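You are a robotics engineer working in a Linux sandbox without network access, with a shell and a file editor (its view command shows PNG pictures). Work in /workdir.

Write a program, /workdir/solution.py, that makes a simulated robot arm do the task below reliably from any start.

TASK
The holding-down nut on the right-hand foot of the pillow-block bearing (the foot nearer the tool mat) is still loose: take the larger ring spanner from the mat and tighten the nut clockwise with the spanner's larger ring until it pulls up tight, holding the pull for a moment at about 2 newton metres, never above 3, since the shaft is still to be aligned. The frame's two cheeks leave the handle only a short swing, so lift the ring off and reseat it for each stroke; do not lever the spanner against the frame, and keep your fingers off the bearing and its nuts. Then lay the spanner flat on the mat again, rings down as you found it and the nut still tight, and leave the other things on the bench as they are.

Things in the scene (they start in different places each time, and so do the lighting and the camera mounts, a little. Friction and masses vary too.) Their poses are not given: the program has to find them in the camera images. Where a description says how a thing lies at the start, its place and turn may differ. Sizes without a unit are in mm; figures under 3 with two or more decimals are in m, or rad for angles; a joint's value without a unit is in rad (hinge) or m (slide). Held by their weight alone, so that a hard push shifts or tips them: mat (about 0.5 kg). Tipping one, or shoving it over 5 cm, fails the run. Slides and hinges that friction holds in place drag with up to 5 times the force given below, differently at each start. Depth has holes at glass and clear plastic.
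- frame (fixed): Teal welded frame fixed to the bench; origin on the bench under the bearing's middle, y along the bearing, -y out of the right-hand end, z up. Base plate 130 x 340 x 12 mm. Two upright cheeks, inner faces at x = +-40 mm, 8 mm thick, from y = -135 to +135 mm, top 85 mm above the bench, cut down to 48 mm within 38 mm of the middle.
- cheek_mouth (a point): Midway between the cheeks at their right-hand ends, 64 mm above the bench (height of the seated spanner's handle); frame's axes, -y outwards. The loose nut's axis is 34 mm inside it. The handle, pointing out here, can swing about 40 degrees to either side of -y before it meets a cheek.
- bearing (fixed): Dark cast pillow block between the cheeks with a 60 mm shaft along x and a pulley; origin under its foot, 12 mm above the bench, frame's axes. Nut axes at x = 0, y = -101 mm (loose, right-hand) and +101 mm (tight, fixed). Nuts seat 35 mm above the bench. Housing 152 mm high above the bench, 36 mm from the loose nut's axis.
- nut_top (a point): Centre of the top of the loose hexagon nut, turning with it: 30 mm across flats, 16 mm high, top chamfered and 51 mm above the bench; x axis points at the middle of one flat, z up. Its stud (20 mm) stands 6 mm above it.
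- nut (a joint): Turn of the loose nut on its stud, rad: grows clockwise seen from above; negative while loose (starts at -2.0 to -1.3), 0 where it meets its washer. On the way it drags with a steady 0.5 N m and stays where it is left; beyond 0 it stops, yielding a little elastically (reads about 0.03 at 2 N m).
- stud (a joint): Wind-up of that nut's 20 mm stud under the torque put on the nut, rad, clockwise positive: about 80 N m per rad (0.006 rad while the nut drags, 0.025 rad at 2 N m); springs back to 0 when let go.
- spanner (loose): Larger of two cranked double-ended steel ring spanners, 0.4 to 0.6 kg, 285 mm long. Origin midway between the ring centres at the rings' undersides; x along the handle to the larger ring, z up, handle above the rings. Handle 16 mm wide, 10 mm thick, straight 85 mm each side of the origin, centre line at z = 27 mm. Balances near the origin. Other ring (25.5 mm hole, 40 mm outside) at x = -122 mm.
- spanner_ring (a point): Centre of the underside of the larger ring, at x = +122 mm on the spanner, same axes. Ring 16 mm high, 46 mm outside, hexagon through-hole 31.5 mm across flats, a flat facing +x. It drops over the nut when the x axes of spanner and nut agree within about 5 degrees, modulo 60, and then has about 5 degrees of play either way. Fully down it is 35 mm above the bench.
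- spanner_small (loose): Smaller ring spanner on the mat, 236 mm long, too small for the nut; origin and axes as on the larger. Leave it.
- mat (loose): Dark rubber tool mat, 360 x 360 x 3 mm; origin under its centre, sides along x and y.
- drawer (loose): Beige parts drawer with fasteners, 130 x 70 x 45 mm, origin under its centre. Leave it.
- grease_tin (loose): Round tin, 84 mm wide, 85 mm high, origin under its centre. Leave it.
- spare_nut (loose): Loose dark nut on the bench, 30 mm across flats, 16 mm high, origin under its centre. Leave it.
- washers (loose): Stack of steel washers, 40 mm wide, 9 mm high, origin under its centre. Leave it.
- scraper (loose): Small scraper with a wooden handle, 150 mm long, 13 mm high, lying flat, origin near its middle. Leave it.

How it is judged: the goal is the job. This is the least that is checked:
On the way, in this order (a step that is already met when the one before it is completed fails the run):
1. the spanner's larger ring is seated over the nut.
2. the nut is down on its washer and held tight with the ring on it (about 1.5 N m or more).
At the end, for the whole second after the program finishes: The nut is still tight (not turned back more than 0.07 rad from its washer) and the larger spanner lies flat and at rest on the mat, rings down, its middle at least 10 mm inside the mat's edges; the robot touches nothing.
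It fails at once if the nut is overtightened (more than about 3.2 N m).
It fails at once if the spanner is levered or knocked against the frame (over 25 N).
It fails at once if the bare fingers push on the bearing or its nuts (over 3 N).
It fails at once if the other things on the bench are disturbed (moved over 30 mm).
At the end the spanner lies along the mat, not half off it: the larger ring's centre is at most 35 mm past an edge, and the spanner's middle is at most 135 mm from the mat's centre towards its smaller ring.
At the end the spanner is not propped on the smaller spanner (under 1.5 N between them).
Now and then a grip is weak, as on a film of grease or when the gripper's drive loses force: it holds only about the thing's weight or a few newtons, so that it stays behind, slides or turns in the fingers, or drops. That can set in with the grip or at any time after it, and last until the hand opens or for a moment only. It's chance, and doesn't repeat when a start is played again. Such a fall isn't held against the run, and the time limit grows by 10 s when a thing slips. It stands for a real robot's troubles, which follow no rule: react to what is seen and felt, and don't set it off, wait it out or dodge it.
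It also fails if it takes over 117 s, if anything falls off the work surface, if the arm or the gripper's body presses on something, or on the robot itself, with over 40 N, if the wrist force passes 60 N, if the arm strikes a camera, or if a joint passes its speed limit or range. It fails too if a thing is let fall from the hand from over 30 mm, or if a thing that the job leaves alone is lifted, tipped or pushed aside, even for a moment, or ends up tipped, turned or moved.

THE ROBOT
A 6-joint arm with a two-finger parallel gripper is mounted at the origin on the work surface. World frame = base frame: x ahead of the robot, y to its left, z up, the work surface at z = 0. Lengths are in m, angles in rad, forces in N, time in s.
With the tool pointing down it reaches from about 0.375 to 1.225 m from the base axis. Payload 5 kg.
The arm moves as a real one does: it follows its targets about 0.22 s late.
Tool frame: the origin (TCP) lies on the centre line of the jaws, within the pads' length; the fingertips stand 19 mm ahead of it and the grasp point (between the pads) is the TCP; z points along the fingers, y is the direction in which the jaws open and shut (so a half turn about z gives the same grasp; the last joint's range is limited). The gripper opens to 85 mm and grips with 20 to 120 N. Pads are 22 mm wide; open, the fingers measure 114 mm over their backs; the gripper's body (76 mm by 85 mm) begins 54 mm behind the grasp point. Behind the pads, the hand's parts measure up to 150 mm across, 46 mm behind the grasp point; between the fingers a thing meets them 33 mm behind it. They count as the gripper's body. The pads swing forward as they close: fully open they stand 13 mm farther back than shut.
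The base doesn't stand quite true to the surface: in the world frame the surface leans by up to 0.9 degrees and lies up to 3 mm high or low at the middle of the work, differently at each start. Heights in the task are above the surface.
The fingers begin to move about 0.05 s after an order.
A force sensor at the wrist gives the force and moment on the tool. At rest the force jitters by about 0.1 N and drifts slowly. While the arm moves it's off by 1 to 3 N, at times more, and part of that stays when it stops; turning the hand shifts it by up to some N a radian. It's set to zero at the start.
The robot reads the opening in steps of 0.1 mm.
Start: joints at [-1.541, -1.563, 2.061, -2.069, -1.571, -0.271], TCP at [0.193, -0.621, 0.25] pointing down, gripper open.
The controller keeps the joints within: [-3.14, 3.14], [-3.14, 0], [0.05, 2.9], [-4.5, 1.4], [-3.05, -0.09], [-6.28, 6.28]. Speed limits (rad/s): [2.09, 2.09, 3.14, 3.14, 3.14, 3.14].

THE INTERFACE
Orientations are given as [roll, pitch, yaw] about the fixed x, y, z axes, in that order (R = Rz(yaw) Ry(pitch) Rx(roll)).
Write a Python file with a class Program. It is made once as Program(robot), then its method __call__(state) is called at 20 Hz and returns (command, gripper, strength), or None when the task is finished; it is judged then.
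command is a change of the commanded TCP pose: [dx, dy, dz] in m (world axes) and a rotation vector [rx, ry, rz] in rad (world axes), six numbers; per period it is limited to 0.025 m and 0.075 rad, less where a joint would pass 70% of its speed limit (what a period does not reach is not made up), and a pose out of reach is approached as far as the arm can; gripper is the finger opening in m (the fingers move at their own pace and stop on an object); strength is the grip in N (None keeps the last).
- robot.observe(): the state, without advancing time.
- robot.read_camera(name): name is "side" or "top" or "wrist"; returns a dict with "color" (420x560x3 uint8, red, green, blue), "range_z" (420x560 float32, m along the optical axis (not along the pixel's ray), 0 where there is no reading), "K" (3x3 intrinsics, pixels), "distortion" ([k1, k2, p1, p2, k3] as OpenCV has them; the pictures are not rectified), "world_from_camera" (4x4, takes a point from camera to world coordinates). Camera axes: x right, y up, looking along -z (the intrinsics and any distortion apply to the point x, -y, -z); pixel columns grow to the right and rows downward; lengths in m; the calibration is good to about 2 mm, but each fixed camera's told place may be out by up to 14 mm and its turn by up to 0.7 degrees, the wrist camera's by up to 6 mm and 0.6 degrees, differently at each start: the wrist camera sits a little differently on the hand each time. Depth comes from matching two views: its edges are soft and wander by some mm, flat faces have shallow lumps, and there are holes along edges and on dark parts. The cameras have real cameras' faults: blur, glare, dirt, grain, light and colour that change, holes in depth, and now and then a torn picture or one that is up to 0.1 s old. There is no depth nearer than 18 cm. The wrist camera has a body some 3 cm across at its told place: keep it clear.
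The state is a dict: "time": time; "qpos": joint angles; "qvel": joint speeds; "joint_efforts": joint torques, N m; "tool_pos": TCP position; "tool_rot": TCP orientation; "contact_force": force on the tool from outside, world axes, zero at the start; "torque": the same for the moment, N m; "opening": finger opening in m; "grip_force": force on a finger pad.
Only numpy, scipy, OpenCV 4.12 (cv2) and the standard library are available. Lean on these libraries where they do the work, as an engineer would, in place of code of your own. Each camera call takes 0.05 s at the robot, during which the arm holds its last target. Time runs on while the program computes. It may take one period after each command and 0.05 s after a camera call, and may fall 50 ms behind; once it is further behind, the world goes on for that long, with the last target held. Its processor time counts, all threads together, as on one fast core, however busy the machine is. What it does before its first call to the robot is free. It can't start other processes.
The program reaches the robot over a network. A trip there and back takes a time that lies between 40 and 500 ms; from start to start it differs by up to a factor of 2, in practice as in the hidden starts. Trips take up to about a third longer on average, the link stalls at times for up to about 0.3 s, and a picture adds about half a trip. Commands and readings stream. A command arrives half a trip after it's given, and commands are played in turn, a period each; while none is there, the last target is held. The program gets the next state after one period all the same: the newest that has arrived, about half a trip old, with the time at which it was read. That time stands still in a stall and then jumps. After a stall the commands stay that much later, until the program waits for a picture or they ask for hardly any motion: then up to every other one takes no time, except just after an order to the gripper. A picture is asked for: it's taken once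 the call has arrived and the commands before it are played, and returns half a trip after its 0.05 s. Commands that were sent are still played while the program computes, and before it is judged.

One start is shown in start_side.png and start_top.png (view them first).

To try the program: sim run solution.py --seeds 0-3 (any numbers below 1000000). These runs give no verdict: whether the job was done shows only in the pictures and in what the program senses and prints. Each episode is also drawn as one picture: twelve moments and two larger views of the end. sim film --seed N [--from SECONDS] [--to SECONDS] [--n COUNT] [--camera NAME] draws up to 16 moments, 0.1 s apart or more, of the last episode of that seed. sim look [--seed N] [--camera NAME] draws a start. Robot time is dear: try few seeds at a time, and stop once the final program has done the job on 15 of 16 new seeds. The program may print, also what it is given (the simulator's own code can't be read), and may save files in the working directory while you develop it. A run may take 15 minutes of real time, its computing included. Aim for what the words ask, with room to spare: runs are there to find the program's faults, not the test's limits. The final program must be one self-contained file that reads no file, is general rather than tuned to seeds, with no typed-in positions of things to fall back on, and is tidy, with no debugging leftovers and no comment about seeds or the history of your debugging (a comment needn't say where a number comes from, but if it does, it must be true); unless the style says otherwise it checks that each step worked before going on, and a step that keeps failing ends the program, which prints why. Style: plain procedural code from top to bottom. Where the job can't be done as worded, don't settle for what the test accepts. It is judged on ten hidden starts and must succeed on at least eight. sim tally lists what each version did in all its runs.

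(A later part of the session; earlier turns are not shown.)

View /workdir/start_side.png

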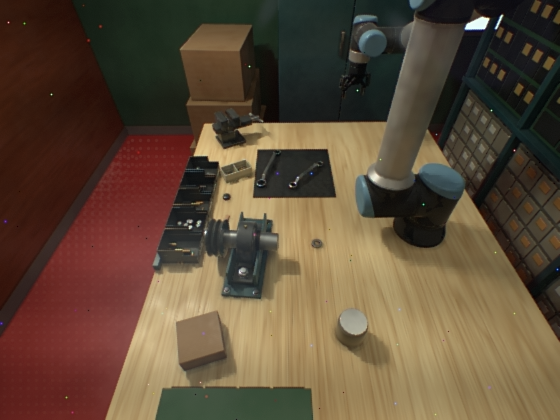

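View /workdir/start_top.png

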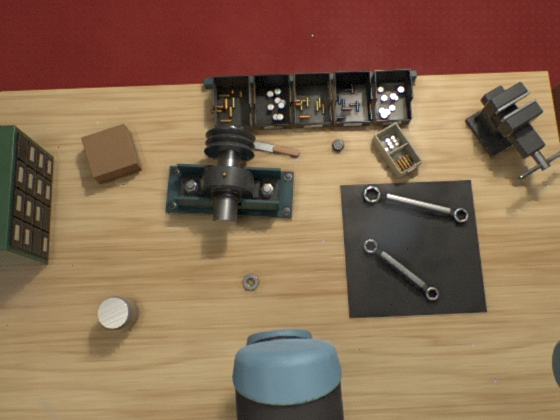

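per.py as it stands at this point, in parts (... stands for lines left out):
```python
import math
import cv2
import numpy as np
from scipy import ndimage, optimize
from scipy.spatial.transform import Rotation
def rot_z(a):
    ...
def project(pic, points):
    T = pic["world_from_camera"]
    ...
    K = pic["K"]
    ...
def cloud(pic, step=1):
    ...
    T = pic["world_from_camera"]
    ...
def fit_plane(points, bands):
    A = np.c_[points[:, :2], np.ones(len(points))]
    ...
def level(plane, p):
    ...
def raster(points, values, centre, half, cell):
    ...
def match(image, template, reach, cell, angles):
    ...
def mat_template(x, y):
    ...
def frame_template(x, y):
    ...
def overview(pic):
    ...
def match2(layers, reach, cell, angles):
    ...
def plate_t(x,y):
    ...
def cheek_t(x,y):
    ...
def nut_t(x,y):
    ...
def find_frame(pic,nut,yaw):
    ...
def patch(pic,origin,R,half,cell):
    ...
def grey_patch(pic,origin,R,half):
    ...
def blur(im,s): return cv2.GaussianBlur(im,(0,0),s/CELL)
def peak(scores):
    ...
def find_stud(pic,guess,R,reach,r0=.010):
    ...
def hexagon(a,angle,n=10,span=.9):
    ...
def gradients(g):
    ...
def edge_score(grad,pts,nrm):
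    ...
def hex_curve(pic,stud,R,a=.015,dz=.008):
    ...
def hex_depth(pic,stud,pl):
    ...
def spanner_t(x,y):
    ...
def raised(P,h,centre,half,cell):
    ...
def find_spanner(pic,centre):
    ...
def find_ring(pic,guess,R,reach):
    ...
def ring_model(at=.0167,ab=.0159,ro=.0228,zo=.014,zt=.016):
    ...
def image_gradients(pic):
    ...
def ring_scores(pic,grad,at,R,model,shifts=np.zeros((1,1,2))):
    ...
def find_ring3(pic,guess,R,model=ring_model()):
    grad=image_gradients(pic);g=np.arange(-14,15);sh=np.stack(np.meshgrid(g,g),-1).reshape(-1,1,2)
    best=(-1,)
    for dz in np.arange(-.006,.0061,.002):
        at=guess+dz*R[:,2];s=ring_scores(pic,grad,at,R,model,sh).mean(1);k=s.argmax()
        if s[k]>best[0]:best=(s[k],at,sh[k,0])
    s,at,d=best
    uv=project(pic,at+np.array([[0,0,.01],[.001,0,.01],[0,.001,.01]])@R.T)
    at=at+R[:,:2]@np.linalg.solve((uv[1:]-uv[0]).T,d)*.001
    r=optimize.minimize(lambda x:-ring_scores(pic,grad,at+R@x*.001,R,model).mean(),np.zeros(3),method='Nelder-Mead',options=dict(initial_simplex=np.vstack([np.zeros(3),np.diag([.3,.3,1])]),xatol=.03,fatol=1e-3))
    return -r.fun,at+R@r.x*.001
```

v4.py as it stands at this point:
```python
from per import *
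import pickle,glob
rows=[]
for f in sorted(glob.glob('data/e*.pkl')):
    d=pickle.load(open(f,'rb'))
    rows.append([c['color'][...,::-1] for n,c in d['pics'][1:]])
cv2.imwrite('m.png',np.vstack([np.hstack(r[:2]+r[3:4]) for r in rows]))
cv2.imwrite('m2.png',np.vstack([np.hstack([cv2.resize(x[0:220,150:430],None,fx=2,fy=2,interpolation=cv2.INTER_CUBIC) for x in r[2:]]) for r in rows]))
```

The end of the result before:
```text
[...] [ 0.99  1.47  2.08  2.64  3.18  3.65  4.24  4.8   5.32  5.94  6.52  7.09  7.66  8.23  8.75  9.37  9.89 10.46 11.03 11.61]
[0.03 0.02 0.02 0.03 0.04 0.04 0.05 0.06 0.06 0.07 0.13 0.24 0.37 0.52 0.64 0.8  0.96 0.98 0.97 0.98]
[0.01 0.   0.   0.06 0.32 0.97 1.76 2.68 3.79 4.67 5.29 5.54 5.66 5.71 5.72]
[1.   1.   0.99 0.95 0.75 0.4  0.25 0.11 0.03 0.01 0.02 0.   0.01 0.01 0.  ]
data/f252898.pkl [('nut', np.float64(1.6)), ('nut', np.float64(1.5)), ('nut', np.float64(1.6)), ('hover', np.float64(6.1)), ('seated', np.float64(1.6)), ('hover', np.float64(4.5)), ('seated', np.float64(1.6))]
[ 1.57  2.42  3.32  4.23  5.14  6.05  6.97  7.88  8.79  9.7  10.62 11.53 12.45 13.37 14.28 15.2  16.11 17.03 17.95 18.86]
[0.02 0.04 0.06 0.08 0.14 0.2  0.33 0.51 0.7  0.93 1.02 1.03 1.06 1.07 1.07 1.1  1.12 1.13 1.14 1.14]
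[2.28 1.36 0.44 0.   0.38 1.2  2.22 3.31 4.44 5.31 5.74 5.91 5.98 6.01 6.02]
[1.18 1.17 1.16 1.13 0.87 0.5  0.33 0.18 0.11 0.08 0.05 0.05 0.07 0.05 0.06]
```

```bash
cd /workdir; cat > solution.py <<'E'
"""Tighten the pillow block's loose nut with the larger ring spanner, then lay the spanner back.

The steps are generators that yield one command per control period; job() at the bottom runs them
in order. "Hand axes" are x along the spanner towards its larger ring, y to the left and z up.
"""
import math
from types import SimpleNamespace

import cv2
import numpy as np
from scipy import ndimage, optimize
from scipy.spatial.transform import Rotation

PERIOD = 0.05
TOOL_FROM_HAND = np.diag([1.0, -1.0, -1.0])
UP = np.array([0.0, 0.0, 1.0])
SIXTH = math.pi / 3

# The parts (m).
MAT_HALF = 0.18
NUT_FROM_MIDDLE = 0.101
STUD_TOP = 0.057
SEAT = 0.035
RING_X = 0.122
HANDLE_TOP = 0.032

# The handle is gripped ahead of its middle, so that the wrist camera looks into the ring.
RING_IN_HAND = np.array([0.082, 0.0, -0.029])
JAWS_OPEN = 0.036
FIRM, GENTLE = 120.0, 20.0
CARRY_HEIGHT = 0.064            # ring's underside above the bench, clear of the stud
SWING = math.radians(36)        # the handle meets a cheek at about 40 degrees

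# How the ring and the soft pads give under load.
PLAY = 0.11                     # rad from the middle of the play until the ring drives the nut
TURN_STIFFNESS = 16.0           # N m per rad of the hand about the nut
PRESS_STIFFNESS = 2300.0        # N per m at the ring
SAG = 0.015                     # rad that the tail sags in the pads
ROLL_PER_TORQUE = 0.035         # rad that the crank rolls the handle in the pads per N m
SENSOR_HEIGHT = 0.30            # m from the ring up to the point the moments are read about

PRESS = 8.0                     # N on the ring during a stroke, or it climbs off the nut
TIGHT = 2.05                    # N m
MOST_TORQUE = 2.6
SURELY_LOOSE = 1.15             # rad; the nut starts at least 1.3 from its washer


class Failure(Exception):
    """The job cannot go on."""


class Slip(Exception):
    """The spanner is no longer held as it was gripped."""


# ---------------------------------------------------------------- geometry

def rot_z(angle):
    c, s = math.cos(angle), math.sin(angle)
    return np.array([[c, -s, 0.0], [s, c, 0.0], [0.0, 0.0, 1.0]])


def turn(rotvec):
    return Rotation.from_rotvec(rotvec).as_matrix()


def heading(angle):
    return rot_z(angle)[:, 0]


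def nearest(angle, to, period=2 * math.pi):
    """The angle, give or take whole periods, that lies nearest to another."""
    return to + (angle - to + period / 2) % period - period / 2


def local_xy(points, origin, yaw):
    """Coordinates of points along and across a heading."""
    return ((points[..., :2] - origin[:2]) @ rot_z(yaw)[:2, :2]).T


def level(plane, points):
    """Height of the plane z = a x + b y + c under points."""
    return points[..., :2] @ plane[:2] + plane[2]


def above(plane, point, height):
    return np.r_[point[:2], level(plane, point) + height]


def fit_plane(points, bands):
    """The dominant, nearly level plane, fitted to the points in ever narrower bands."""
    rows = np.c_[points[:, :2], np.ones(len(points))]
    plane = np.array([0.0, 0.0, np.median(points[:, 2])])
    for band in bands:
        near = abs(rows @ plane - points[:, 2]) < band
        plane = np.linalg.lstsq(rows[near], points[near, 2], rcond=None)[0]
    return plane


def grid(half, cell):
    n = int(half / cell)
    return np.meshgrid(*[np.arange(-n, n + 1) * cell] * 2)


def hexagon(apothem, angle, count):
    """Points along a hexagon's flats, and their outward normals."""
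    facing = np.repeat(angle + np.arange(6) * SIXTH, count)
    normals = np.c_[np.cos(facing), np.sin(facing)]
    along = np.tile(np.linspace(-0.5, 0.5, count), 6)[:, None]
    return apothem * (normals + along * normals[:, ::-1] * [-1, 1]), normals


# ---------------------------------------------------------------- pictures

def project(pic, points):
    """Pixels of world points."""
    pose = pic["world_from_camera"]
    local = (points.reshape(-1, 3) - pose[:3, 3]) @ pose[:3, :3] * [1, -1, -1]
    pixels, _ = cv2.projectPoints(local, np.zeros(3), np.zeros(3), pic["K"],
                                  np.array(pic["distortion"]))
    return pixels.reshape(points.shape[:-1] + (2,)).astype(np.float32)


def cloud(pic):
    """World points of the pixels that have depth, and their colours."""
    v, u = np.nonzero(pic["range_z"] > 0)
    rays = cv2.undistortPoints(np.c_[u, v].astype(np.float32)[:, None], pic["K"],
                               np.array(pic["distortion"]))[:, 0]
    local = np.c_[rays[:, 0], -rays[:, 1], -np.ones(len(u))] * pic["range_z"][v, u, None]
    pose = pic["world_from_camera"]
    return local @ pose[:3, :3].T + pose[:3, 3], pic["color"][v, u].astype(float)


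def bench_plane(points, bands=(0.01, 0.005, 0.002, 0.0015)):
    return fit_plane(points[abs(points[:, 2]) < 0.04][::9], bands)


def raster(points, values, centre, half, cell):
    """Map of the mean value in each cell around centre (0 where empty), and the filled cells."""
    n = 2 * int(half / cell) + 1
    ij = np.round((points[:, :2] - centre[:2]) / cell).astype(int) + n // 2
    inside = ((ij >= 0) & (ij < n)).all(1)
    index = ij[inside, 1] * n + ij[inside, 0]
    count = np.bincount(index, minlength=n * n).reshape(n, n)
    total = np.bincount(index, values[inside], n * n).reshape(n, n)
    return (total / np.maximum(count, 1)).astype(np.float32), count > 0


def match(layers, centre, reach, cell, angles):
    """Best common placing of templates on their maps: (score up to 1, place, angle)."""
    gx, gy = grid(reach, cell)
    best = (-np.inf, None, None)
    for angle in angles:
        c, s = math.cos(angle), math.sin(angle)
        scores = 0
        for image, template in layers:
            kernel = template(c * gx + s * gy, c * gy - s * gx).astype(np.float32)
            scores += cv2.filter2D(image, -1, kernel / abs(kernel).sum() / len(layers),
                                   borderType=cv2.BORDER_CONSTANT)
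        _, score, _, at = cv2.minMaxLoc(scores)
        if score > best[0]:
            best = (score, centre[:2] + (np.array(at) - len(scores) // 2) * cell, angle)
    return best


def fan(middle, half_degrees, step_degrees):
    return middle + np.radians(np.arange(-half_degrees, half_degrees + 1e-6, step_degrees))


def log_grey(pic):
    return np.log(pic["color"].mean(2, dtype=np.float32) + 20)


def edge_directions(pic):
    """Brightness gradients, scaled so that faint and strong edges count alike."""
    gy, gx = np.gradient(cv2.GaussianBlur(log_grey(pic), (0, 0), 0.8))
    size = np.hypot(gx, gy) + 0.025
    return gx / size, gy / size


def edge_response(pic, edges, points, normals, shifts=np.zeros((1, 1, 2), np.float32)):
    """Gradients across and along a projected level outline, one row for each pixel shift."""
    pixels = project(pic, points)
    tangent = project(pic, points + 0.001 * np.cross(normals, UP)) - pixels
    tx, ty = (tangent / np.linalg.norm(tangent, axis=1)[:, None]).T
    gx, gy = (cv2.remap(g, pixels + shifts, None, cv2.INTER_LINEAR) for g in edges)
    return gx * ty - gy * tx, gx * tx + gy * ty


# ---------------------------------------------------------------- finding things

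def mat_template(x, y):
    out = np.maximum(abs(x), abs(y)) - MAT_HALF
    return (out < 0) - 2.0 * ((out > 0) & (out < 0.025))


def frame_template(x, y):
    """Middling height over the two feet, but not over the housing or around the frame."""
    body = (abs(x) < 0.135) & (abs(y) < 0.048)
    around = (abs(x) > 0.07) & (abs(x) < 0.18) & (abs(y) < 0.085) & ~body
    return 2.0 * (body & (abs(x) > 0.065)) - (body & (abs(x) < 0.04)) - around


def plate_template(x, y):
    out = np.maximum(-x - 0.069, abs(y) - 0.065)
    return -np.sign(out) * ((abs(out) < 0.008) & (x < -0.035))


def cheek_template(x, y):
    return (abs(abs(y) - 0.044) < 0.004) & (x > -0.034) & (x < 0.06)


def nut_template(x, y):
    r = np.hypot(x, y)
    return 1.0 * (r < 0.015) - ((r > 0.018) & (r < 0.023))


def spanner_template(x, y):
    out = np.minimum.reduce([np.maximum(abs(x) - 0.1, abs(y) - 0.008),
                             abs(np.hypot(x - RING_X, y) - 0.0198) - 0.0035,
                             abs(np.hypot(x + RING_X, y) - 0.0167) - 0.0035])
    return (out < 0) - 0.8 * ((out > 0.002) & (out < 0.007))


def find_mat(points, colours, height, centre, half, cell, angles):
    """The dark square on the warm-coloured bench: (score, centre, yaw)."""
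    flat = abs(height) < 0.012
    warmth = 2 * colours[flat, 0] - colours[flat, 2]
    dark = np.where(warmth < 0.58 * np.percentile(warmth, 75), 1.0, -1.0)
    image, _ = raster(points[flat], dark, centre, half, cell)
    return match([(image, mat_template)], centre, 0.29, cell, angles)


def find_layout(pic):
    """Rough places of the mat and the loose nut in the top picture, or None."""
    points, colours = cloud(pic)
    height = points[:, 2] - level(bench_plane(points, (0.03, 0.015, 0.008)), points)
    centre = np.median(points[abs(height) < 0.012], axis=0)
    mat_score, mat, mat_yaw = find_mat(points, colours, height, centre, 0.7, 0.008, fan(0, 45, 3))
    kept = (height > -0.03) & (height < 0.18)
    middling = np.where(abs(height[kept] - 0.063) < 0.035, 1.0, -1.0)
    image, _ = raster(points[kept], middling, centre, 0.7, 0.008)
    score, frame, axis = match([(image, frame_template)], centre, 0.21, 0.008, fan(0, 90, 4))
    if min(mat_score, score) < 0.4:
        return None
    if heading(axis)[:2] @ (frame - mat) < 0:
        axis += math.pi
    return SimpleNamespace(mat=mat, mat_yaw=mat_yaw, axis=axis,
                           stud=frame - NUT_FROM_MIDDLE * heading(axis)[:2])


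def find_frame_end(pic, stud, axis):
    """The stud's top, the frame's axis (pointing inwards) and the bench from above, or None."""
    points, _ = cloud(pic)
    bench = bench_plane(points)
    height = points[:, 2] - level(bench, points)
    layers = []
    for low, high, other, template in ((0.006, 0.03, -1.0, plate_template),
                                       (0.075, 0.095, 0.0, cheek_template),
                                       (0.043, 0.065, -1.0, nut_template)):
        values = np.where((height > low) & (height < high), 1.0, other)
        layers.append((raster(points, values, stud, 0.11, 0.0015)[0], template))
    score, stud, axis = match(layers, stud, 0.096, 0.0015, fan(axis, 10, 0.5))
    return (above(bench, stud, STUD_TOP), axis, bench) if score > 0.55 else None


def find_stud(pic, guess):
    """Centre of the dark rim of the stud's top, or None."""
    cell = 0.0002
    gx, gy = grid(0.022, cell)
    patch = cv2.remap(log_grey(pic), project(pic, guess + np.dstack([gx, gy, 0 * gx])), None,
                      cv2.INTER_CUBIC)
    dark_line = cv2.GaussianBlur(patch, (0, 0), 4) - cv2.GaussianBlur(patch, (0, 0), 1.5)
    rim = np.exp(-((np.hypot(*grid(0.012, cell)) - 0.010) / 0.0003) ** 2).astype(np.float32)
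    scores = cv2.matchTemplate(np.tanh(dark_line / 0.03), rim / rim.sum(), cv2.TM_CCORR)
    if scores.max() < 0.55:
        return None
    row, column = ndimage.center_of_mass(np.maximum(scores - 0.8 * scores.max(), 0))
    return guess + cell * np.array([column - len(scores) // 2, row - len(scores) // 2, 0])


def flat_evidence(pic, stud):
    """How well the nut's outline fits a flat facing each whole degree from 0 to 59."""
    edges = edge_directions(pic)
    scores = []
    for angle in np.radians(np.arange(60)):
        points, normals = (np.pad(a, ((0, 0), (0, 1))) for a in hexagon(0.015, angle, 20))
        across, along = edge_response(pic, edges, stud + points - 0.008 * UP, normals)
        scores.append(np.mean(across - 2 * abs(along)))
    return np.array(scores)


def raised_map(points, height, centre, half, cell):
    """+1 on narrow things that stand above their surroundings, -1 elsewhere, 0 where unseen."""
    image, seen = raster(points, height, centre, half, cell)
    gap, index = ndimage.distance_transform_edt(~seen, return_indices=True)
    window = np.ones((int(0.03 / cell) | 1,) * 2, np.uint8)
    rise = cv2.morphologyEx(image[tuple(index)], cv2.MORPH_TOPHAT, window)
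    return (np.clip((rise - 0.009) / 0.004, -1, 1) * (gap * cell < 0.0035)).astype(np.float32)


def find_spanner(pic, scene, centre, yaw=None):
    """The larger spanner's middle (on top of the handle), yaw and pitch, or None.

    Given a yaw, the larger ring is taken to point roughly that way.
    """
    points, _ = cloud(pic)
    height = points[:, 2] - level(bench_plane(points), points)
    along, across = local_xy(points, scene.stud, scene.axis)
    kept = (height > -0.01) & ((along < -0.038) | (abs(across) > 0.14))
    points, height = points[kept], height[kept]

    image = raised_map(points, height, centre, 0.3, 0.003)
    angles = fan(0, 90, 3) if yaw is None else fan(yaw, 60, 3)
    _, centre, rough = match([(image, spanner_template)], centre, 0.153, 0.003, angles)
    image = raised_map(points, height, centre, 0.16, 0.0015)
    angles = fan(rough, 2, 1) if yaw is not None else np.r_[fan(rough, 2, 1), fan(rough + math.pi, 2, 1)]
    score, centre, yaw = match([(image, spanner_template)], centre, 0.153, 0.0015, angles)

    along, across = local_xy(points, centre, yaw)
    crest = (abs(along) < 0.075) & (abs(across) < 0.004)
    if score < 0.42 or crest.sum() < 50:
        return None
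    top, slope = optimize.least_squares(
        lambda line: line[0] + line[1] * along[crest] - points[crest, 2],
        [np.median(points[crest, 2]), 0.0], loss="soft_l1", f_scale=0.0005).x
    handle = ((abs(along) < 0.075) & (abs(across) < 0.014)
              & (abs(points[:, 2] - top - slope * along) < 0.004))
    skew, side = np.polyfit(along[handle], across[handle], 1)
    return SimpleNamespace(middle=np.r_[centre, top] + side * rot_z(yaw)[:, 1],
                           yaw=nearest(yaw + skew, scene.axis), pitch=-math.atan(slope))


def ring_outline():
    """The larger ring's edges as seen from above: the hole's two chamfered rims and the outside."""
    around = np.radians(np.arange(-147, 148, 3))
    radial = np.c_[np.cos(around), np.sin(around)]
    parts = ((hexagon(0.0167, 0, 8), 0.016), (hexagon(0.0159, 0, 8), 0.0015),
             ((0.0228 * radial, radial), 0.014))
    points = np.vstack([np.c_[xy, np.full(len(xy), z)] for (xy, _), z in parts])
    normals = np.vstack([np.pad(n, ((0, 0), (0, 1))) for (_, n), _ in parts])
    return points, normals


def find_ring(pic, guess, axes):
    """Centre of the larger ring's underside within about 8 mm of a guess, or None."""
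    edges = edge_directions(pic)
    points, normals = (a @ axes.T for a in ring_outline())

    def fit(centre, *shifts):
        across, along = edge_response(pic, edges, centre + points, normals, *shifts)
        return (abs(across) - abs(along)).mean(1)

    shifts = np.dstack(grid(20, 1)).reshape(-1, 1, 2).astype(np.float32)
    centres = guess + np.linspace(-0.009, 0.009, 7)[:, None] * axes[:, 2]
    scores = np.array([fit(centre, shifts) for centre in centres])
    i, j = np.unravel_index(scores.argmax(), scores.shape)
    pixels = project(pic, centres[i] + np.array([[0, 0, 10], [1, 0, 10], [0, 1, 10]]) @ axes.T / 1000)
    start = np.r_[np.linalg.solve((pixels[1:] - pixels[0]).T, shifts[j, 0]), 0]
    best = optimize.minimize(
        lambda mm: -fit(centres[i] + axes @ mm / 1000)[0], start, method="Nelder-Mead",
        options=dict(initial_simplex=start + np.diag([0.3, 0.3, 1.0, 0.0])[:, :3],
                     xatol=0.03, fatol=0.001))
    return centres[i] + axes @ best.x / 1000 if -best.fun > 0.48 else None


def other_things(pic, scene, spanner):
    """Points, with heights above the bench, of what stands around the mat besides the spanner."""
    points, _ = cloud(pic)
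    height = points[:, 2] - level(scene.mat_top, points) + 0.003
    along, across = local_xy(points, spanner.middle, spanner.yaw)
    kept = (height > 0.012) & ((abs(along) > 0.155) | (abs(across) > 0.03))
    return np.c_[points[kept, :2], height[kept]]


def tail_lift(scene, things):
    """Pitch at which the seated spanner's tail swings clear over the things in its way."""
    along, across = local_xy(things, scene.stud, scene.axis + math.pi)
    reach = np.hypot(along, across)
    swept = (reach > 0.2) & (reach < 0.274) & (abs(np.arctan2(across, along)) < SWING + 0.12)
    heights = np.sort(things[swept, 2])
    tallest = heights[-10] if len(heights) >= 10 else 0.0
    return float(np.clip((tallest + 0.007 - SEAT) / (2 * RING_X), 0.0, 0.06))


def mat_margin(scene, middles, yaw):
    """How far the nearer of the spanner's ring centres lies inside the mat's edges."""
    rings = [local_xy(middles[..., :2] + end * heading(yaw)[:2], scene.mat, scene.mat_yaw)
             for end in (RING_X, -RING_X)]
    return MAT_HALF - abs(np.concatenate(rings)).max(0)


def choose_rest(scene, things, yaw):
    """Middle and yaw, near the given one, that leave the spanner most room on the mat."""
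    cell, half = 0.004, 0.3
    _, taken = raster(things, things[:, 2], scene.mat, half, cell)
    clearance = ndimage.distance_transform_edt(~taken) * cell
    offsets = np.dstack(grid(0.15, 0.005)).reshape(-1, 2)
    best = (-np.inf, None, None)
    for angle in fan(yaw, 20, 5):
        spine = offsets[:, None] + np.linspace(-RING_X, RING_X, 17)[:, None] * heading(angle)[:2]
        gaps = ndimage.map_coordinates(clearance, spine.T[::-1] / cell + len(taken) // 2, order=1)
        room = np.minimum(gaps.min(0) - 0.02, mat_margin(scene, scene.mat + offsets, angle))
        room -= 0.01 * abs(angle - yaw)
        if room.max() > best[0]:
            best = (room.max(), scene.mat + offsets[room.argmax()], angle)
    return best[1:]


# ---------------------------------------------------------------- the arm

def new_arm(robot, state):
    """What has been commanded, the latest state, and how the spanner sits in the hand."""
    return SimpleNamespace(
        robot=robot, state=state, tcp=np.array(state["tool_pos"]),
        sent=Rotation.from_euler("xyz", state["tool_rot"]).as_matrix(),
        lean=np.eye(3), yaw=state["tool_rot"][2], pitch=0.0,
        twist=np.zeros(3),          # extra turn of the hand that the pads take up
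        opening=JAWS_OPEN, grip=FIRM, camera_shift=np.zeros(3),
        ring=RING_IN_HAND, ring_seen=None, pinch=None)


def hand_axes(arm):
    return arm.lean @ rot_z(arm.yaw) @ turn([0.0, arm.pitch, 0.0])


def ring_at(arm):
    return arm.tcp + hand_axes(arm) @ arm.ring


def wrench(arm):
    """Force and moment on the tool, in the hand's axes."""
    axes = Rotation.from_euler("xyz", arm.state["tool_rot"]).as_matrix() @ TOOL_FROM_HAND
    return np.r_[arm.state["contact_force"] @ axes, arm.state["torque"] @ axes]


def tick(arm, tcp=None):
    """Command one period. Raises Slip if the fingers report that a held spanner is getting away."""
    tcp = arm.tcp if tcp is None else tcp
    rotation = hand_axes(arm) @ turn(arm.twist) @ TOOL_FROM_HAND
    command = np.r_[tcp - arm.tcp, Rotation.from_matrix(rotation @ arm.sent.T).as_rotvec()]
    arm.tcp, arm.sent = tcp, rotation
    arm.state = yield command, arm.opening, arm.grip
    if arm.pinch is not None and (abs(arm.state["opening"] - arm.pinch) > 0.004
                                  or arm.state["grip_force"] < FIRM / 2):
        raise Slip("the grip gave way")


def wait(arm, seconds):
    for _ in range(round(seconds / PERIOD)):
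        yield from tick(arm)


def settle(arm):
    """Wait until the arm has caught up with its target."""
    for _ in range(24):
        yield from tick(arm)
        if (np.linalg.norm(arm.state["tool_pos"] - arm.tcp) < 0.002
                and abs(arm.state["qvel"]).max() < 0.02):
            return


def rest_wrench(arm):
    readings = []
    for _ in range(4):
        yield from tick(arm)
        readings.append(wrench(arm))
    return np.mean(readings, axis=0)


def move(arm, target, yaw=None, pitch=None, twist=None, point=np.zeros(3), speed=0.45,
         spin=1.3, alarm=None):
    """Take a point of the hand smoothly to a target. Returns False if alarm() stopped it."""
    start = np.r_[arm.tcp + hand_axes(arm) @ point, arm.yaw, arm.pitch, arm.twist]
    change = np.r_[target, arm.yaw if yaw is None else yaw, arm.pitch if pitch is None else pitch,
                   arm.twist if twist is None else twist] - start
    seconds = 1.5 * max(np.linalg.norm(change[:3]) / speed, abs(change[3:]).max() / spin, 0.2)
    for u in np.linspace(0, 1, math.ceil(seconds / PERIOD) + 1)[1:]:
        pose = start + change * u * u * (3 - 2 * u)
        arm.yaw, arm.pitch, arm.twist = pose[3], pose[4], pose[5:]
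        yield from tick(arm, pose[:3] - hand_axes(arm) @ point)
        if alarm is not None and alarm():
            return False
    return True


def lower(arm, zero, depth, force, lead):
    """Go down by up to depth until pushed back with force. Returns the push felt last.

    The target never runs more than lead ahead of the arm, which bounds the push however late
    the readings are.
    """
    floor = arm.tcp[2] - depth
    for _ in range(160):
        push = (wrench(arm) - zero)[2]
        height = arm.state["tool_pos"][2]
        if push > force or height < floor + 0.001:
            break
        drop = np.clip(arm.tcp[2] - max(height - lead, floor), 0.0, lead / 5)
        yield from tick(arm, arm.tcp - drop * arm.lean[:, 2])
    return push


def look(arm, find):
    """The first result of find(picture) on up to three wrist pictures, or None."""
    yield from settle(arm)
    for _ in range(3):
        pic = dict(arm.robot.read_camera("wrist"))
        pose = np.array(pic["world_from_camera"])
        pose[:3, 3] += hand_axes(arm) @ arm.camera_shift
        pic["world_from_camera"] = arm.camera = pose
        found = find(pic)
        yield from tick(arm)
        if found is not None:
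            return found
    return None


def need(found, what):
    if found is None:
        raise Failure("cannot find " + what)
    return found


# ---------------------------------------------------------------- surveying

def survey_bench(arm):
    for _ in range(3):
        scene = find_layout(arm.robot.read_camera("top"))
        yield from tick(arm)
        if scene is not None:
            scene.axis = nearest(scene.axis, arm.yaw + 1.0)
            return scene
    raise Failure("cannot find the mat and the frame")


def survey_nut(arm, scene):
    """Measure the nut. Seeing its stud from several sides also shows where the camera sits."""
    yield from move(arm, np.r_[scene.stud, 0.19] - 0.06 * heading(scene.axis), scene.axis)
    found = yield from look(arm, lambda pic: find_frame_end(pic, scene.stud, scene.axis))
    scene.stud, scene.axis, scene.bench = need(found, "the end of the frame")
    arm.lean = turn([scene.bench[1], -scene.bench[0], 0.0])

    def measure(pic):
        stud = find_stud(pic, scene.stud)
        return None if stud is None else (stud, flat_evidence(pic, stud))

    views = []
    for side in (0.55, 0.0, -0.55, -0.3, 0.3, 0.5):
        yield from move(arm, scene.stud, scene.axis + side, point=RING_IN_HAND, speed=0.25)
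        found = yield from look(arm, measure)
        if found is not None:
            views.append((np.c_[np.eye(2), -hand_axes(arm)[:2, :2]], found[0][:2], found[1]))
        if len(views) < 3:
            continue
        rows, seen, evidence = (np.array(column) for column in zip(*views))
        answer = np.linalg.lstsq(np.vstack(rows), seen.ravel(), rcond=None)[0]
        misfit = np.linalg.norm(rows @ answer - seen, axis=1)
        if misfit.max() < 0.0004:
            scene.stud[:2], arm.camera_shift = answer[:2], np.r_[answer[2:], 0.0]
            smooth = ndimage.gaussian_filter1d(evidence.sum(0), 2, mode="wrap")
            yield from move(arm, arm.tcp + 0.05 * UP)
            return SimpleNamespace(angle=math.radians(smooth.argmax()), turned=0.0, drags=[],
                                   strokes=0, tight=False)
        if len(views) > 3:
            del views[misfit.argmax()]
    raise Failure("the views of the stud do not agree")


def survey_mat(arm, scene):
    """Find the spanner, the place to lay it down in the end and the room under its tail."""
    def measure(pic):
        points, colours = cloud(pic)
        height = points[:, 2] - level(bench_plane(points), points)
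        score, mat, yaw = find_mat(points, colours, height, scene.mat, 0.26, 0.004,
                                   fan(scene.mat_yaw, 6, 1.5))
        if score > 0.35 and np.linalg.norm(mat - scene.mat) < 0.06:
            scene.mat, scene.mat_yaw = mat, yaw
        inside = abs(local_xy(points, scene.mat, scene.mat_yaw)).max(0) < MAT_HALF - 0.02
        scene.mat_top = bench_plane(points[inside])
        spanner = find_spanner(pic, scene, scene.mat)
        return None if spanner is None else (spanner, other_things(pic, scene, spanner))

    yield from move(arm, np.r_[scene.mat, 0.33], nearest(scene.mat_yaw, scene.axis, math.pi / 2))
    spanner, things = need((yield from look(arm, measure)), "the larger spanner on the mat")
    scene.tail_lift = tail_lift(scene, things)
    scene.rest, scene.rest_yaw = choose_rest(scene, things, spanner.yaw)
    return spanner


def survey_spanner(arm, scene):
    """Rise straight up from where the spanner was let go, and find it."""
    middle, yaw = arm.tcp - (RING_X - RING_IN_HAND[0]) * heading(arm.yaw), arm.yaw
    yield from move(arm, arm.tcp + 0.05 * UP, twist=np.zeros(3), speed=0.15)
    for height in (0.24, 0.36):
        yield from move(arm, np.r_[middle[:2], height], pitch=0.0, speed=0.3)
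        spanner = yield from look(arm, lambda pic: find_spanner(pic, scene, middle, yaw))
        if spanner is not None:
            return spanner
    raise Failure("cannot find the spanner again")


# ---------------------------------------------------------------- handling the spanner

def see_ring(arm, expected, tolerance=np.inf):
    """The ring's centre from the TCP in hand axes, if it is seen near where it is expected."""
    axes = hand_axes(arm)

    def measure(pic):
        ring = find_ring(pic, arm.tcp + axes @ expected, axes)
        if ring is None:
            return None
        ring = (ring - arm.tcp) @ axes
        return ring if (abs(ring - expected) < tolerance).all() else None

    return (yield from look(arm, measure))


def check_ring(arm):
    """Make sure that the spanner has not moved in the hand, and refresh the ring's place."""
    seen = yield from see_ring(arm, arm.ring_seen, np.array([0.004, 0.003, 0.005]))
    if seen is None:
        raise Slip("the ring has moved in the hand")
    arm.ring = np.r_[seen[:2], RING_IN_HAND[2]]


def pick_up(arm, scene, spanner):
    """Grip the handle square to the way it lies, level it and lift it to carrying height."""
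    pitch = spanner.pitch + scene.bench[:2] @ heading(spanner.yaw)[:2]
    pitch = 0.0 if abs(pitch) < 0.02 else float(np.clip(pitch, -0.45, 0.45))
    axes = arm.lean @ rot_z(spanner.yaw) @ turn([0.0, pitch, 0.0])
    ring = spanner.middle + axes @ [RING_X, 0.0, -HANDLE_TOP]
    short = RING_IN_HAND - 0.04 * UP
    arm.ring = RING_IN_HAND
    yield from move(arm, ring, spanner.yaw, pitch, point=short, speed=0.35)
    seen = yield from see_ring(arm, short)
    if seen is not None:
        ring = ring + axes[:, :2] @ (seen - short)[:2]
    yield from move(arm, ring, point=RING_IN_HAND, speed=0.08)
    yield from settle(arm)

    arm.opening, arm.grip = 0.0, FIRM
    for _ in range(40):
        yield from tick(arm)
        if arm.state["grip_force"] > 0.85 * FIRM:
            break
    if not 0.008 < arm.state["opening"] < 0.02:
        raise Slip("the fingers missed the handle")
    arm.pinch = arm.state["opening"]
    arm.ring_seen = yield from see_ring(arm, RING_IN_HAND)
    if arm.ring_seen is None:
        raise Slip("the larger ring is not in view")

    yield from move(arm, ring + (0.002 + 0.023 * abs(pitch)) * UP, pitch=0.0,
                    twist=[0.0, SAG, 0.0], point=arm.ring, spin=0.25)
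    top = above(scene.bench, ring, CARRY_HEIGHT)
    if mat_margin(scene, spanner.middle, spanner.yaw) > -0.06:
        top = above(scene.mat_top, ring, CARRY_HEIGHT - 0.003)
    yield from move(arm, top, point=arm.ring, speed=0.08)
    yield from check_ring(arm)


def carry(arm, ring, yaw, pitch, speed):
    """Move the ring through the air, stopping to look if the load on the hand changes."""
    for attempt in range(4):
        first = np.array([wrench(arm)[4], arm.state["grip_force"]])
        change = np.zeros(2)

        def alarm():
            change[:] += 0.25 * ([wrench(arm)[4], arm.state["grip_force"]] - first - change)
            return abs(change[0]) > 0.16 or abs(change[1]) > 1.0

        if (yield from move(arm, ring, yaw, pitch, point=arm.ring, speed=speed, spin=0.9,
                            alarm=alarm if attempt < 3 else None)):
            return
        yield from check_ring(arm)


def let_go(arm):
    arm.pinch, arm.opening, arm.grip = None, JAWS_OPEN, GENTLE
    for _ in range(60):
        yield from tick(arm)
        if arm.state["opening"] > JAWS_OPEN - 0.004:
            return
    raise Failure("the fingers do not open")


def set_down(arm, scene):
    """After a slip: lower whatever is still in the fingers until it rests, and let go."""
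    arm.pinch, arm.grip = None, GENTLE
    yield from settle(arm)
    if arm.state["opening"] > 0.005:
        near_frame = np.linalg.norm((arm.tcp - scene.stud)[:2]) < 0.125
        floor = level(scene.bench, arm.tcp) + (0.058 if near_frame else 0.034)
        zero = yield from rest_wrench(arm)
        yield from lower(arm, zero, arm.tcp[2] - floor, force=7.0, lead=0.008)
    yield from let_go(arm)


def near_nut(arm, scene):
    return np.linalg.norm((ring_at(arm) - scene.stud)[:2]) < 0.06


def doorstep(scene):
    """Where the ring passes, just outside the cheeks, on its way in and out."""
    return above(scene.bench, scene.stud - 0.08 * heading(scene.axis), CARRY_HEIGHT)


# ---------------------------------------------------------------- tightening

def seat_ring(arm, scene, nut):
    """Lower the ring over the nut and press it down. Returns the wrench it hung free with."""
    up = arm.lean[:, 2]
    for guess in np.radians([0, 6, -6, 12, -12, 20, -20, 30]):
        facing = nearest(nut.angle + guess, scene.axis + SWING + 0.05 - SIXTH / 2, SIXTH)
        yaw = min(facing, scene.axis + SWING)
        if not near_nut(arm, scene):
            yield from carry(arm, doorstep(scene), yaw, scene.tail_lift, 0.2)
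        over = scene.stud + (CARRY_HEIGHT - STUD_TOP) * up
        yield from carry(arm, over, yaw, scene.tail_lift, 0.1)
        yield from check_ring(arm)
        yield from move(arm, scene.stud + 0.001 * up, point=arm.ring)
        zero = yield from rest_wrench(arm)

        push = yield from lower(arm, zero, 0.017, force=9.0, lead=0.004)
        if push < 9.0:
            push = yield from lower(arm, zero, arm.tcp[2] - scene.stud[2] + arm.ring[2] + 0.031,
                                    force=5.0, lead=0.004)
            if push < 5.0:
                raise Slip("the ring does not press on its seat")
            touch = arm.state["tool_pos"][2] + push / PRESS_STIFFNESS - arm.tcp[2]
            bend = SAG + PRESS / PRESS_STIFFNESS / arm.ring[0]
            yield from move(arm, arm.tcp + touch * up, twist=[0.0, bend, 0.0])
            nut.angle = facing
            return zero
        print("The ring caught on top of the nut; trying again.")
        yield from move(arm, over, point=arm.ring, speed=0.04)
    raise Failure("the ring will not go over the nut")


def nut_torque(arm, load):
    """Clockwise torque on the nut. The sideways force is read from its moment, which is steadier."""
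    return load[5] - arm.ring[0] * load[3] / SENSOR_HEIGHT


def stroke(arm, scene, nut, zero):
    """Turn clockwise until the nut is held tight, the swing is used up or the ring lets go."""
    centre, first_yaw = ring_at(arm), arm.yaw
    give = np.zeros(3)
    torque = peak = 0.0
    held = []
    deadline = arm.state["time"] + 30
    while arm.state["time"] < deadline:
        load = wrench(arm) - zero
        now = nut_torque(arm, load)
        torque += 0.4 * (now - torque)
        peak = max(peak, torque)
        yaw = nearest(arm.state["tool_rot"][2], arm.yaw)

        if torque > max(0.25, 0.75 * peak):
            angle = yaw + PLAY + torque / TURN_STIFFNESS
            nut.turned, nut.angle = nut.turned + nut.angle - angle, angle
            if first_yaw - yaw > 0.3 and nut.turned < SURELY_LOOSE:
                nut.drags.append(torque)
        elif torque < 0.45 * peak - 0.1 or (peak < 0.25 and first_yaw - yaw > 0.4):
            print("The ring is not driving the nut; reseating it.")
            return

        # The pull must stand out from the drag, so that it shows the nut to be on its washer.
        goal = MOST_TORQUE
        if len(nut.drags) >= 8:
            goal = float(np.clip(np.median(nut.drags) + 0.45, TIGHT, MOST_TORQUE))
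        if held or torque > goal - 0.1:
            held.append(torque)
            if len(held) >= 30 and min(held[-24:]) > goal - 0.35:
                nut.tight = True
                print(f"Nut turned {nut.turned:.2f} rad and held at {np.mean(held[-24:]):.2f} N m.")
                return
            if len(held) >= 80:
                return

        # The target leads the hand by no more than would raise the torque to the goal, so late
        # readings cannot overtighten the nut. It may hurry while the washer is out of reach.
        if nut.turned < SURELY_LOOSE - 0.15:
            goal = min(goal + 0.7, MOST_TORQUE + 0.15)
        lead = (goal - max(now, torque)) / TURN_STIFFNESS + 0.006
        last_yaw = scene.axis - SWING
        if not held and yaw < last_yaw + 0.008:
            return
        arm.yaw -= np.clip(arm.yaw - max(yaw - lead, last_yaw), 0.0, 0.02)

        # Keep the ring pressed down, upright, and free of pull along the handle.
        pull = -(load[4] + arm.ring[0] * load[2]) / SENSOR_HEIGHT
        give += np.clip([5e-6 * pull, 0.0, 2e-5 * (load[2] - PRESS)], -1e-4, 1e-4)
        if abs(give).max() > 0.006:
            raise Slip("the spanner yields in the fingers")
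        arm.twist[0] += 0.15 * (ROLL_PER_TORQUE * torque - arm.twist[0])
        yield from tick(arm, centre + hand_axes(arm) @ (give - arm.ring))
    raise Failure("the nut does not turn")


def lift_off(arm, scene, nut):
    """Ease back to the middle of the ring's play and lift the ring clear of the stud."""
    yaw = float(np.clip(nut.angle - 0.02, arm.yaw, arm.yaw + 0.3))
    yield from move(arm, ring_at(arm), yaw, twist=[0.0, SAG, 0.0], point=arm.ring, spin=0.4)
    yield from move(arm, scene.stud + (CARRY_HEIGHT - STUD_TOP) * arm.lean[:, 2],
                    point=arm.ring, speed=0.045)
    yield from check_ring(arm)


def tighten(arm, scene, nut):
    while not nut.tight:
        if nut.strokes >= 7:
            raise Failure("the nut does not pull up tight")
        nut.strokes += 1
        zero = yield from seat_ring(arm, scene, nut)
        yield from stroke(arm, scene, nut, zero)
        yield from lift_off(arm, scene, nut)


# ---------------------------------------------------------------- putting it back

def lay_down(arm, scene):
    if near_nut(arm, scene):
        yield from carry(arm, doorstep(scene), arm.yaw, arm.pitch, 0.1)
    ring = above(scene.mat_top, scene.rest + RING_X * heading(scene.rest_yaw)[:2], 0.0)
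    yield from carry(arm, ring + (CARRY_HEIGHT - 0.003) * UP, scene.rest_yaw, 0.0, 0.2)
    yield from carry(arm, ring + 0.01 * UP, scene.rest_yaw, 0.0, 0.08)
    yield from check_ring(arm)
    zero = yield from rest_wrench(arm)
    yield from lower(arm, zero, 0.016, force=3.5, lead=0.003)
    yield from move(arm, np.r_[arm.tcp[:2], arm.state["tool_pos"][2]], twist=np.zeros(3))
    yield from let_go(arm)


def lies_on_mat(scene, spanner):
    height = spanner.middle[2] - level(scene.mat_top, spanner.middle)
    tilt = spanner.pitch + scene.mat_top[:2] @ heading(spanner.yaw)[:2]
    return (abs(height - HANDLE_TOP) < 0.006 and abs(tilt) < 0.035
            and mat_margin(scene, spanner.middle, spanner.yaw) > 0.0
            and np.linalg.norm(spanner.middle[:2] - scene.rest) < 0.025)


# ---------------------------------------------------------------- the job

def job(arm):
    scene = yield from survey_bench(arm)
    nut = yield from survey_nut(arm, scene)
    spanner = yield from survey_mat(arm, scene)
    for _ in range(5):
        try:
            yield from pick_up(arm, scene, spanner)
            yield from tighten(arm, scene, nut)
            yield from lay_down(arm, scene)
        except Slip as slip:
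            print(f"Slip at {arm.state['time']:.1f} s: {slip}.")
            yield from set_down(arm, scene)
        spanner = yield from survey_spanner(arm, scene)
        if nut.tight and lies_on_mat(scene, spanner):
            print("The nut is tight and the spanner is back on the mat.")
            return
    raise Failure("the spanner keeps getting away")


class Program:
    def __init__(self, robot):
        self.robot = robot
        self.steps = None

    def __call__(self, state):
        try:
            if self.steps is None:
                self.steps = job(new_arm(self.robot, state))
                return next(self.steps)
            return self.steps.send(state)
        except StopIteration:
            return None
        except Failure as failure:
            print(f"Stopped: {failure}.")
            return None
E
cat > dbg_tail.py <<'E'

# ---- development wrapper
import pickle, traceback
np.set_printoptions(precision=4,suppress=True,linewidth=170)
DB=dict(log=[],pics=[],tag='',arm=None,ev=[])
def _note(*a):
    t=DB['arm'].state['time'] if DB['arm'] else 0
    DB['ev'].append('%.1f '%t+' '.join(str(x) for x in a))
def _tagged(name):
    f=globals()[name]
    def g(*a,**k):
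        old=DB['tag'];DB['tag']=name;DB['arm']=a[0];DB['t0']=a[0].state['time'];_note('>',name)
        if len(a)>1 and hasattr(a[1],'stud'):DB['scene']=a[1]
        if name=='stroke':DB['nut']=a[2];_note('seat z %.1f yaw %.1f'%((ring_at(a[0])-a[1].stud)[2]*1e3,math.degrees(a[0].yaw-a[1].axis)))
        try:return (yield from f(*a,**k))
        finally:
            DB['tag']=old
            if name=='stroke':n=a[2];_note('nut %.1f turned %.2f drag %.2f'%(math.degrees(n.angle-a[1].axis),n.turned,np.median(n.drags) if n.drags else 0))
    globals()[name]=g
for _n in 'survey_bench survey_nut survey_mat survey_spanner pick_up carry set_down seat_ring stroke lift_off lay_down'.split():_tagged(_n)
_match=match
def match(*a):
    r=_match(*a);_note('match',a[0][0][1].__name__,'%.2f'%r[0],r[1],'%.1f'%math.degrees(r[2]));return r
_fr=find_ring;_min=optimize.minimize
def find_ring(pic,guess,axes):
    sc=[]
    def m(*a,**k):r=_min(*a,**k);sc.append(-r.fun);return r
    optimize.minimize=m;r=_fr(pic,guess,axes);optimize.minimize=_min
    _note('ring %.2f'%sc[0],None if r is None else ((r-DB['arm'].tcp)@axes*1e3).round(1));DB['pics'][-1][1]['ring']=(guess,axes,r);return r
_fs=find_spanner
def find_spanner(*a):r=_fs(*a);_note('spanner',r);return r
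class _R:
    def __init__(s,r):s.r=r
    def read_camera(s,n):
        c=s.r.read_camera(n);DB['pics'].append(('%s %.0f'%(DB['tag'],DB['arm'].state['time']),c));return c
_P=Program
INJECT=None
class Program(_P):
    def __init__(s,r):super().__init__(_R(r))
    def __call__(s,st):
        try:out=super().__call__(st)
        except Exception:print(traceback.format_exc());out=None
        a=DB['arm'];DB['log'].append((st,a.tcp,a.yaw,DB['tag']))
        if out is not None and INJECT: out=INJECT(st,out)
        if out is None or st['time']>115 and not DB.get('saved'):
            DB['saved']=1;k=int(abs(DB['pics'][0][1]['world_from_camera'][0,3]*1e6));sc=DB.get('scene')
            print('id',k,'lift',getattr(sc,'tail_lift',None),'shift',a.camera_shift)
            for e in DB['ev']:
                if 'seat z' in e or ' nut ' in e:print(e)
            pickle.dump(dict(log=DB['log'],pics=DB['pics'],scene=sc,shift=a.camera_shift),open('data/r%d.pkl'%k,'wb'));open('data/r%d.txt'%k,'w').write('\n'.join(DB['ev'])+'\n')
        return out
E
cat > v14.py <<'E'
from solution import *
import pickle,glob,time
for f in sorted(glob.glob('data/e*.pkl')):
    d=pickle.load(open(f,'rb'))['pics'];t=time.process_time();sc=find_layout(d[0][1]);sc.axis=nearest(sc.axis,-.27)
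    sc.stud,sc.axis,sc.bench=find_frame_end(d[2][1],sc.stud,sc.axis);t1=time.process_time();ev=0
    for n,c in d[3:]:
        p=find_stud(c,sc.stud);e=flat_evidence(c,p);ev+=e;print((p-sc.stud).round(5)*1e3,e.argmax(),round(e.max(),2))
    t2=time.process_time()
    c=d[1][1];P,C=cloud(c);h=P[:,2]-level(bench_plane(P),P);print(find_mat(P,C,h,sc.mat,.26,.004,fan(0,6,1.5)),sc.mat)
    sc.mat_top=bench_plane(P);sp=find_spanner(c,sc,sc.mat);th=other_things(c,sc,sp);r=choose_rest(sc,th,sp.yaw);print(sp,tail_lift(sc,th),r,mat_margin(sc,*r),t1-t,t2-t1,time.process_time()-t2)
for n,c in pickle.load(open('data/f237163.pkl','rb'))['pics'][6:12]:
    t=time.process_time();R=c['axes'];print((find_ring(c,c['p']+R@RING_IN_HAND,R)-c['p'])@R*1e3,time.process_time()-t)
E
python3 v14.py
```

```text
[-2.54  1.27  0.  ] 38 -0.96
[-0.1   1.06  0.  ] 38 -0.96
[2.46 2.59 0.  ] 39 -0.89
(0.7343320250511169, array([ 0.47624531, -0.36142332]), np.float64(0.0)) [ 0.48024531 -0.35342332]
namespace(middle=array([ 0.59221368, -0.38417265,  0.03055149]), yaw=np.float64(1.3619935054814931), pitch=-0.01099084552156967) 0.0 (array([ 0.58024531, -0.35842332]), np.float64(1.3619935054814931)) 0.0547107574972126 1.569522402 0.2650701019999997 1.5908893320000006
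[-0.04 -0.66  0.  ] 44 -1.01
[ 0.04 -0.55  0.  ] 46 -0.87
[-0.   -0.49  0.  ] 45 -0.82
(0.7044351696968079, array([ 0.47359889, -0.35973004]), np.float64(0.0)) [ 0.46959889 -0.36373004]
namespace(middle=array([ 0.49544837, -0.4077126 ,  0.03258093]), yaw=np.float64(1.198490038108746), pitch=-0.00883235432410001) 0.0 (array([ 0.53459889, -0.36373004]), np.float64(1.198490038108746)) 0.06635811297457828 1.5215589619999994 0.22495182100000033 1.4575880229999996
[-0.82  4.82  0.  ] 0 -1.04
[0.27 2.61 0.  ] 1 -1.01
[2.43 1.03 0.  ] 59 -0.98
(0.75016188621521, array([ 0.4688772 , -0.35990275]), np.float64(0.0)) [ 0.4648772  -0.33590275]
namespace(middle=array([ 0.37893794, -0.35889738,  0.03346029]), yaw=np.float64(1.1299495119086114), pitch=0.008635042428880687) 0.0 (array([ 0.3898772 , -0.33590275]), np.float64(1.2172159745083277)) 0.06275641569787171 1.5185180779999996 0.19280429800000043 1.430977383
[0.31 1.05 0.  ] 48 -0.99
[-0.07  1.12  0.  ] 50 -0.81
[-0.52  0.87  0.  ] 47 -0.87
(0.7034878730773926, array([ 0.47609155, -0.35799926]), np.float64(0.0)) [ 0.46809155 -0.34999926]
namespace(middle=array([ 0.45936852, -0.29911116,  0.03396423]), yaw=np.float64(1.1917426555963768), pitch=0.011994281888863772) 0.0 (array([ 0.40309155, -0.34999926]), np.float64(1.1917426555963768)) 0.06666014164474948 1.5513484280000007 0.22698787899999928 1.4248804010000011
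[ 83.26428956   0.70119724 -31.07331277] 0.21011990899999944
[ 83.22179109   0.64392519 -31.2235821 ] 0.1807126340000007
[ 83.73232469   1.1060997  -31.19514738] 0.1923911020000002
[ 83.33396375   1.22661048 -30.14854652] 0.1896271359999986
[ 83.53629723   1.14148146 -31.34837085] 0.18054248299999998
[ 83.54474174   0.39543612 -30.17668515] 0.1870444599999992
```

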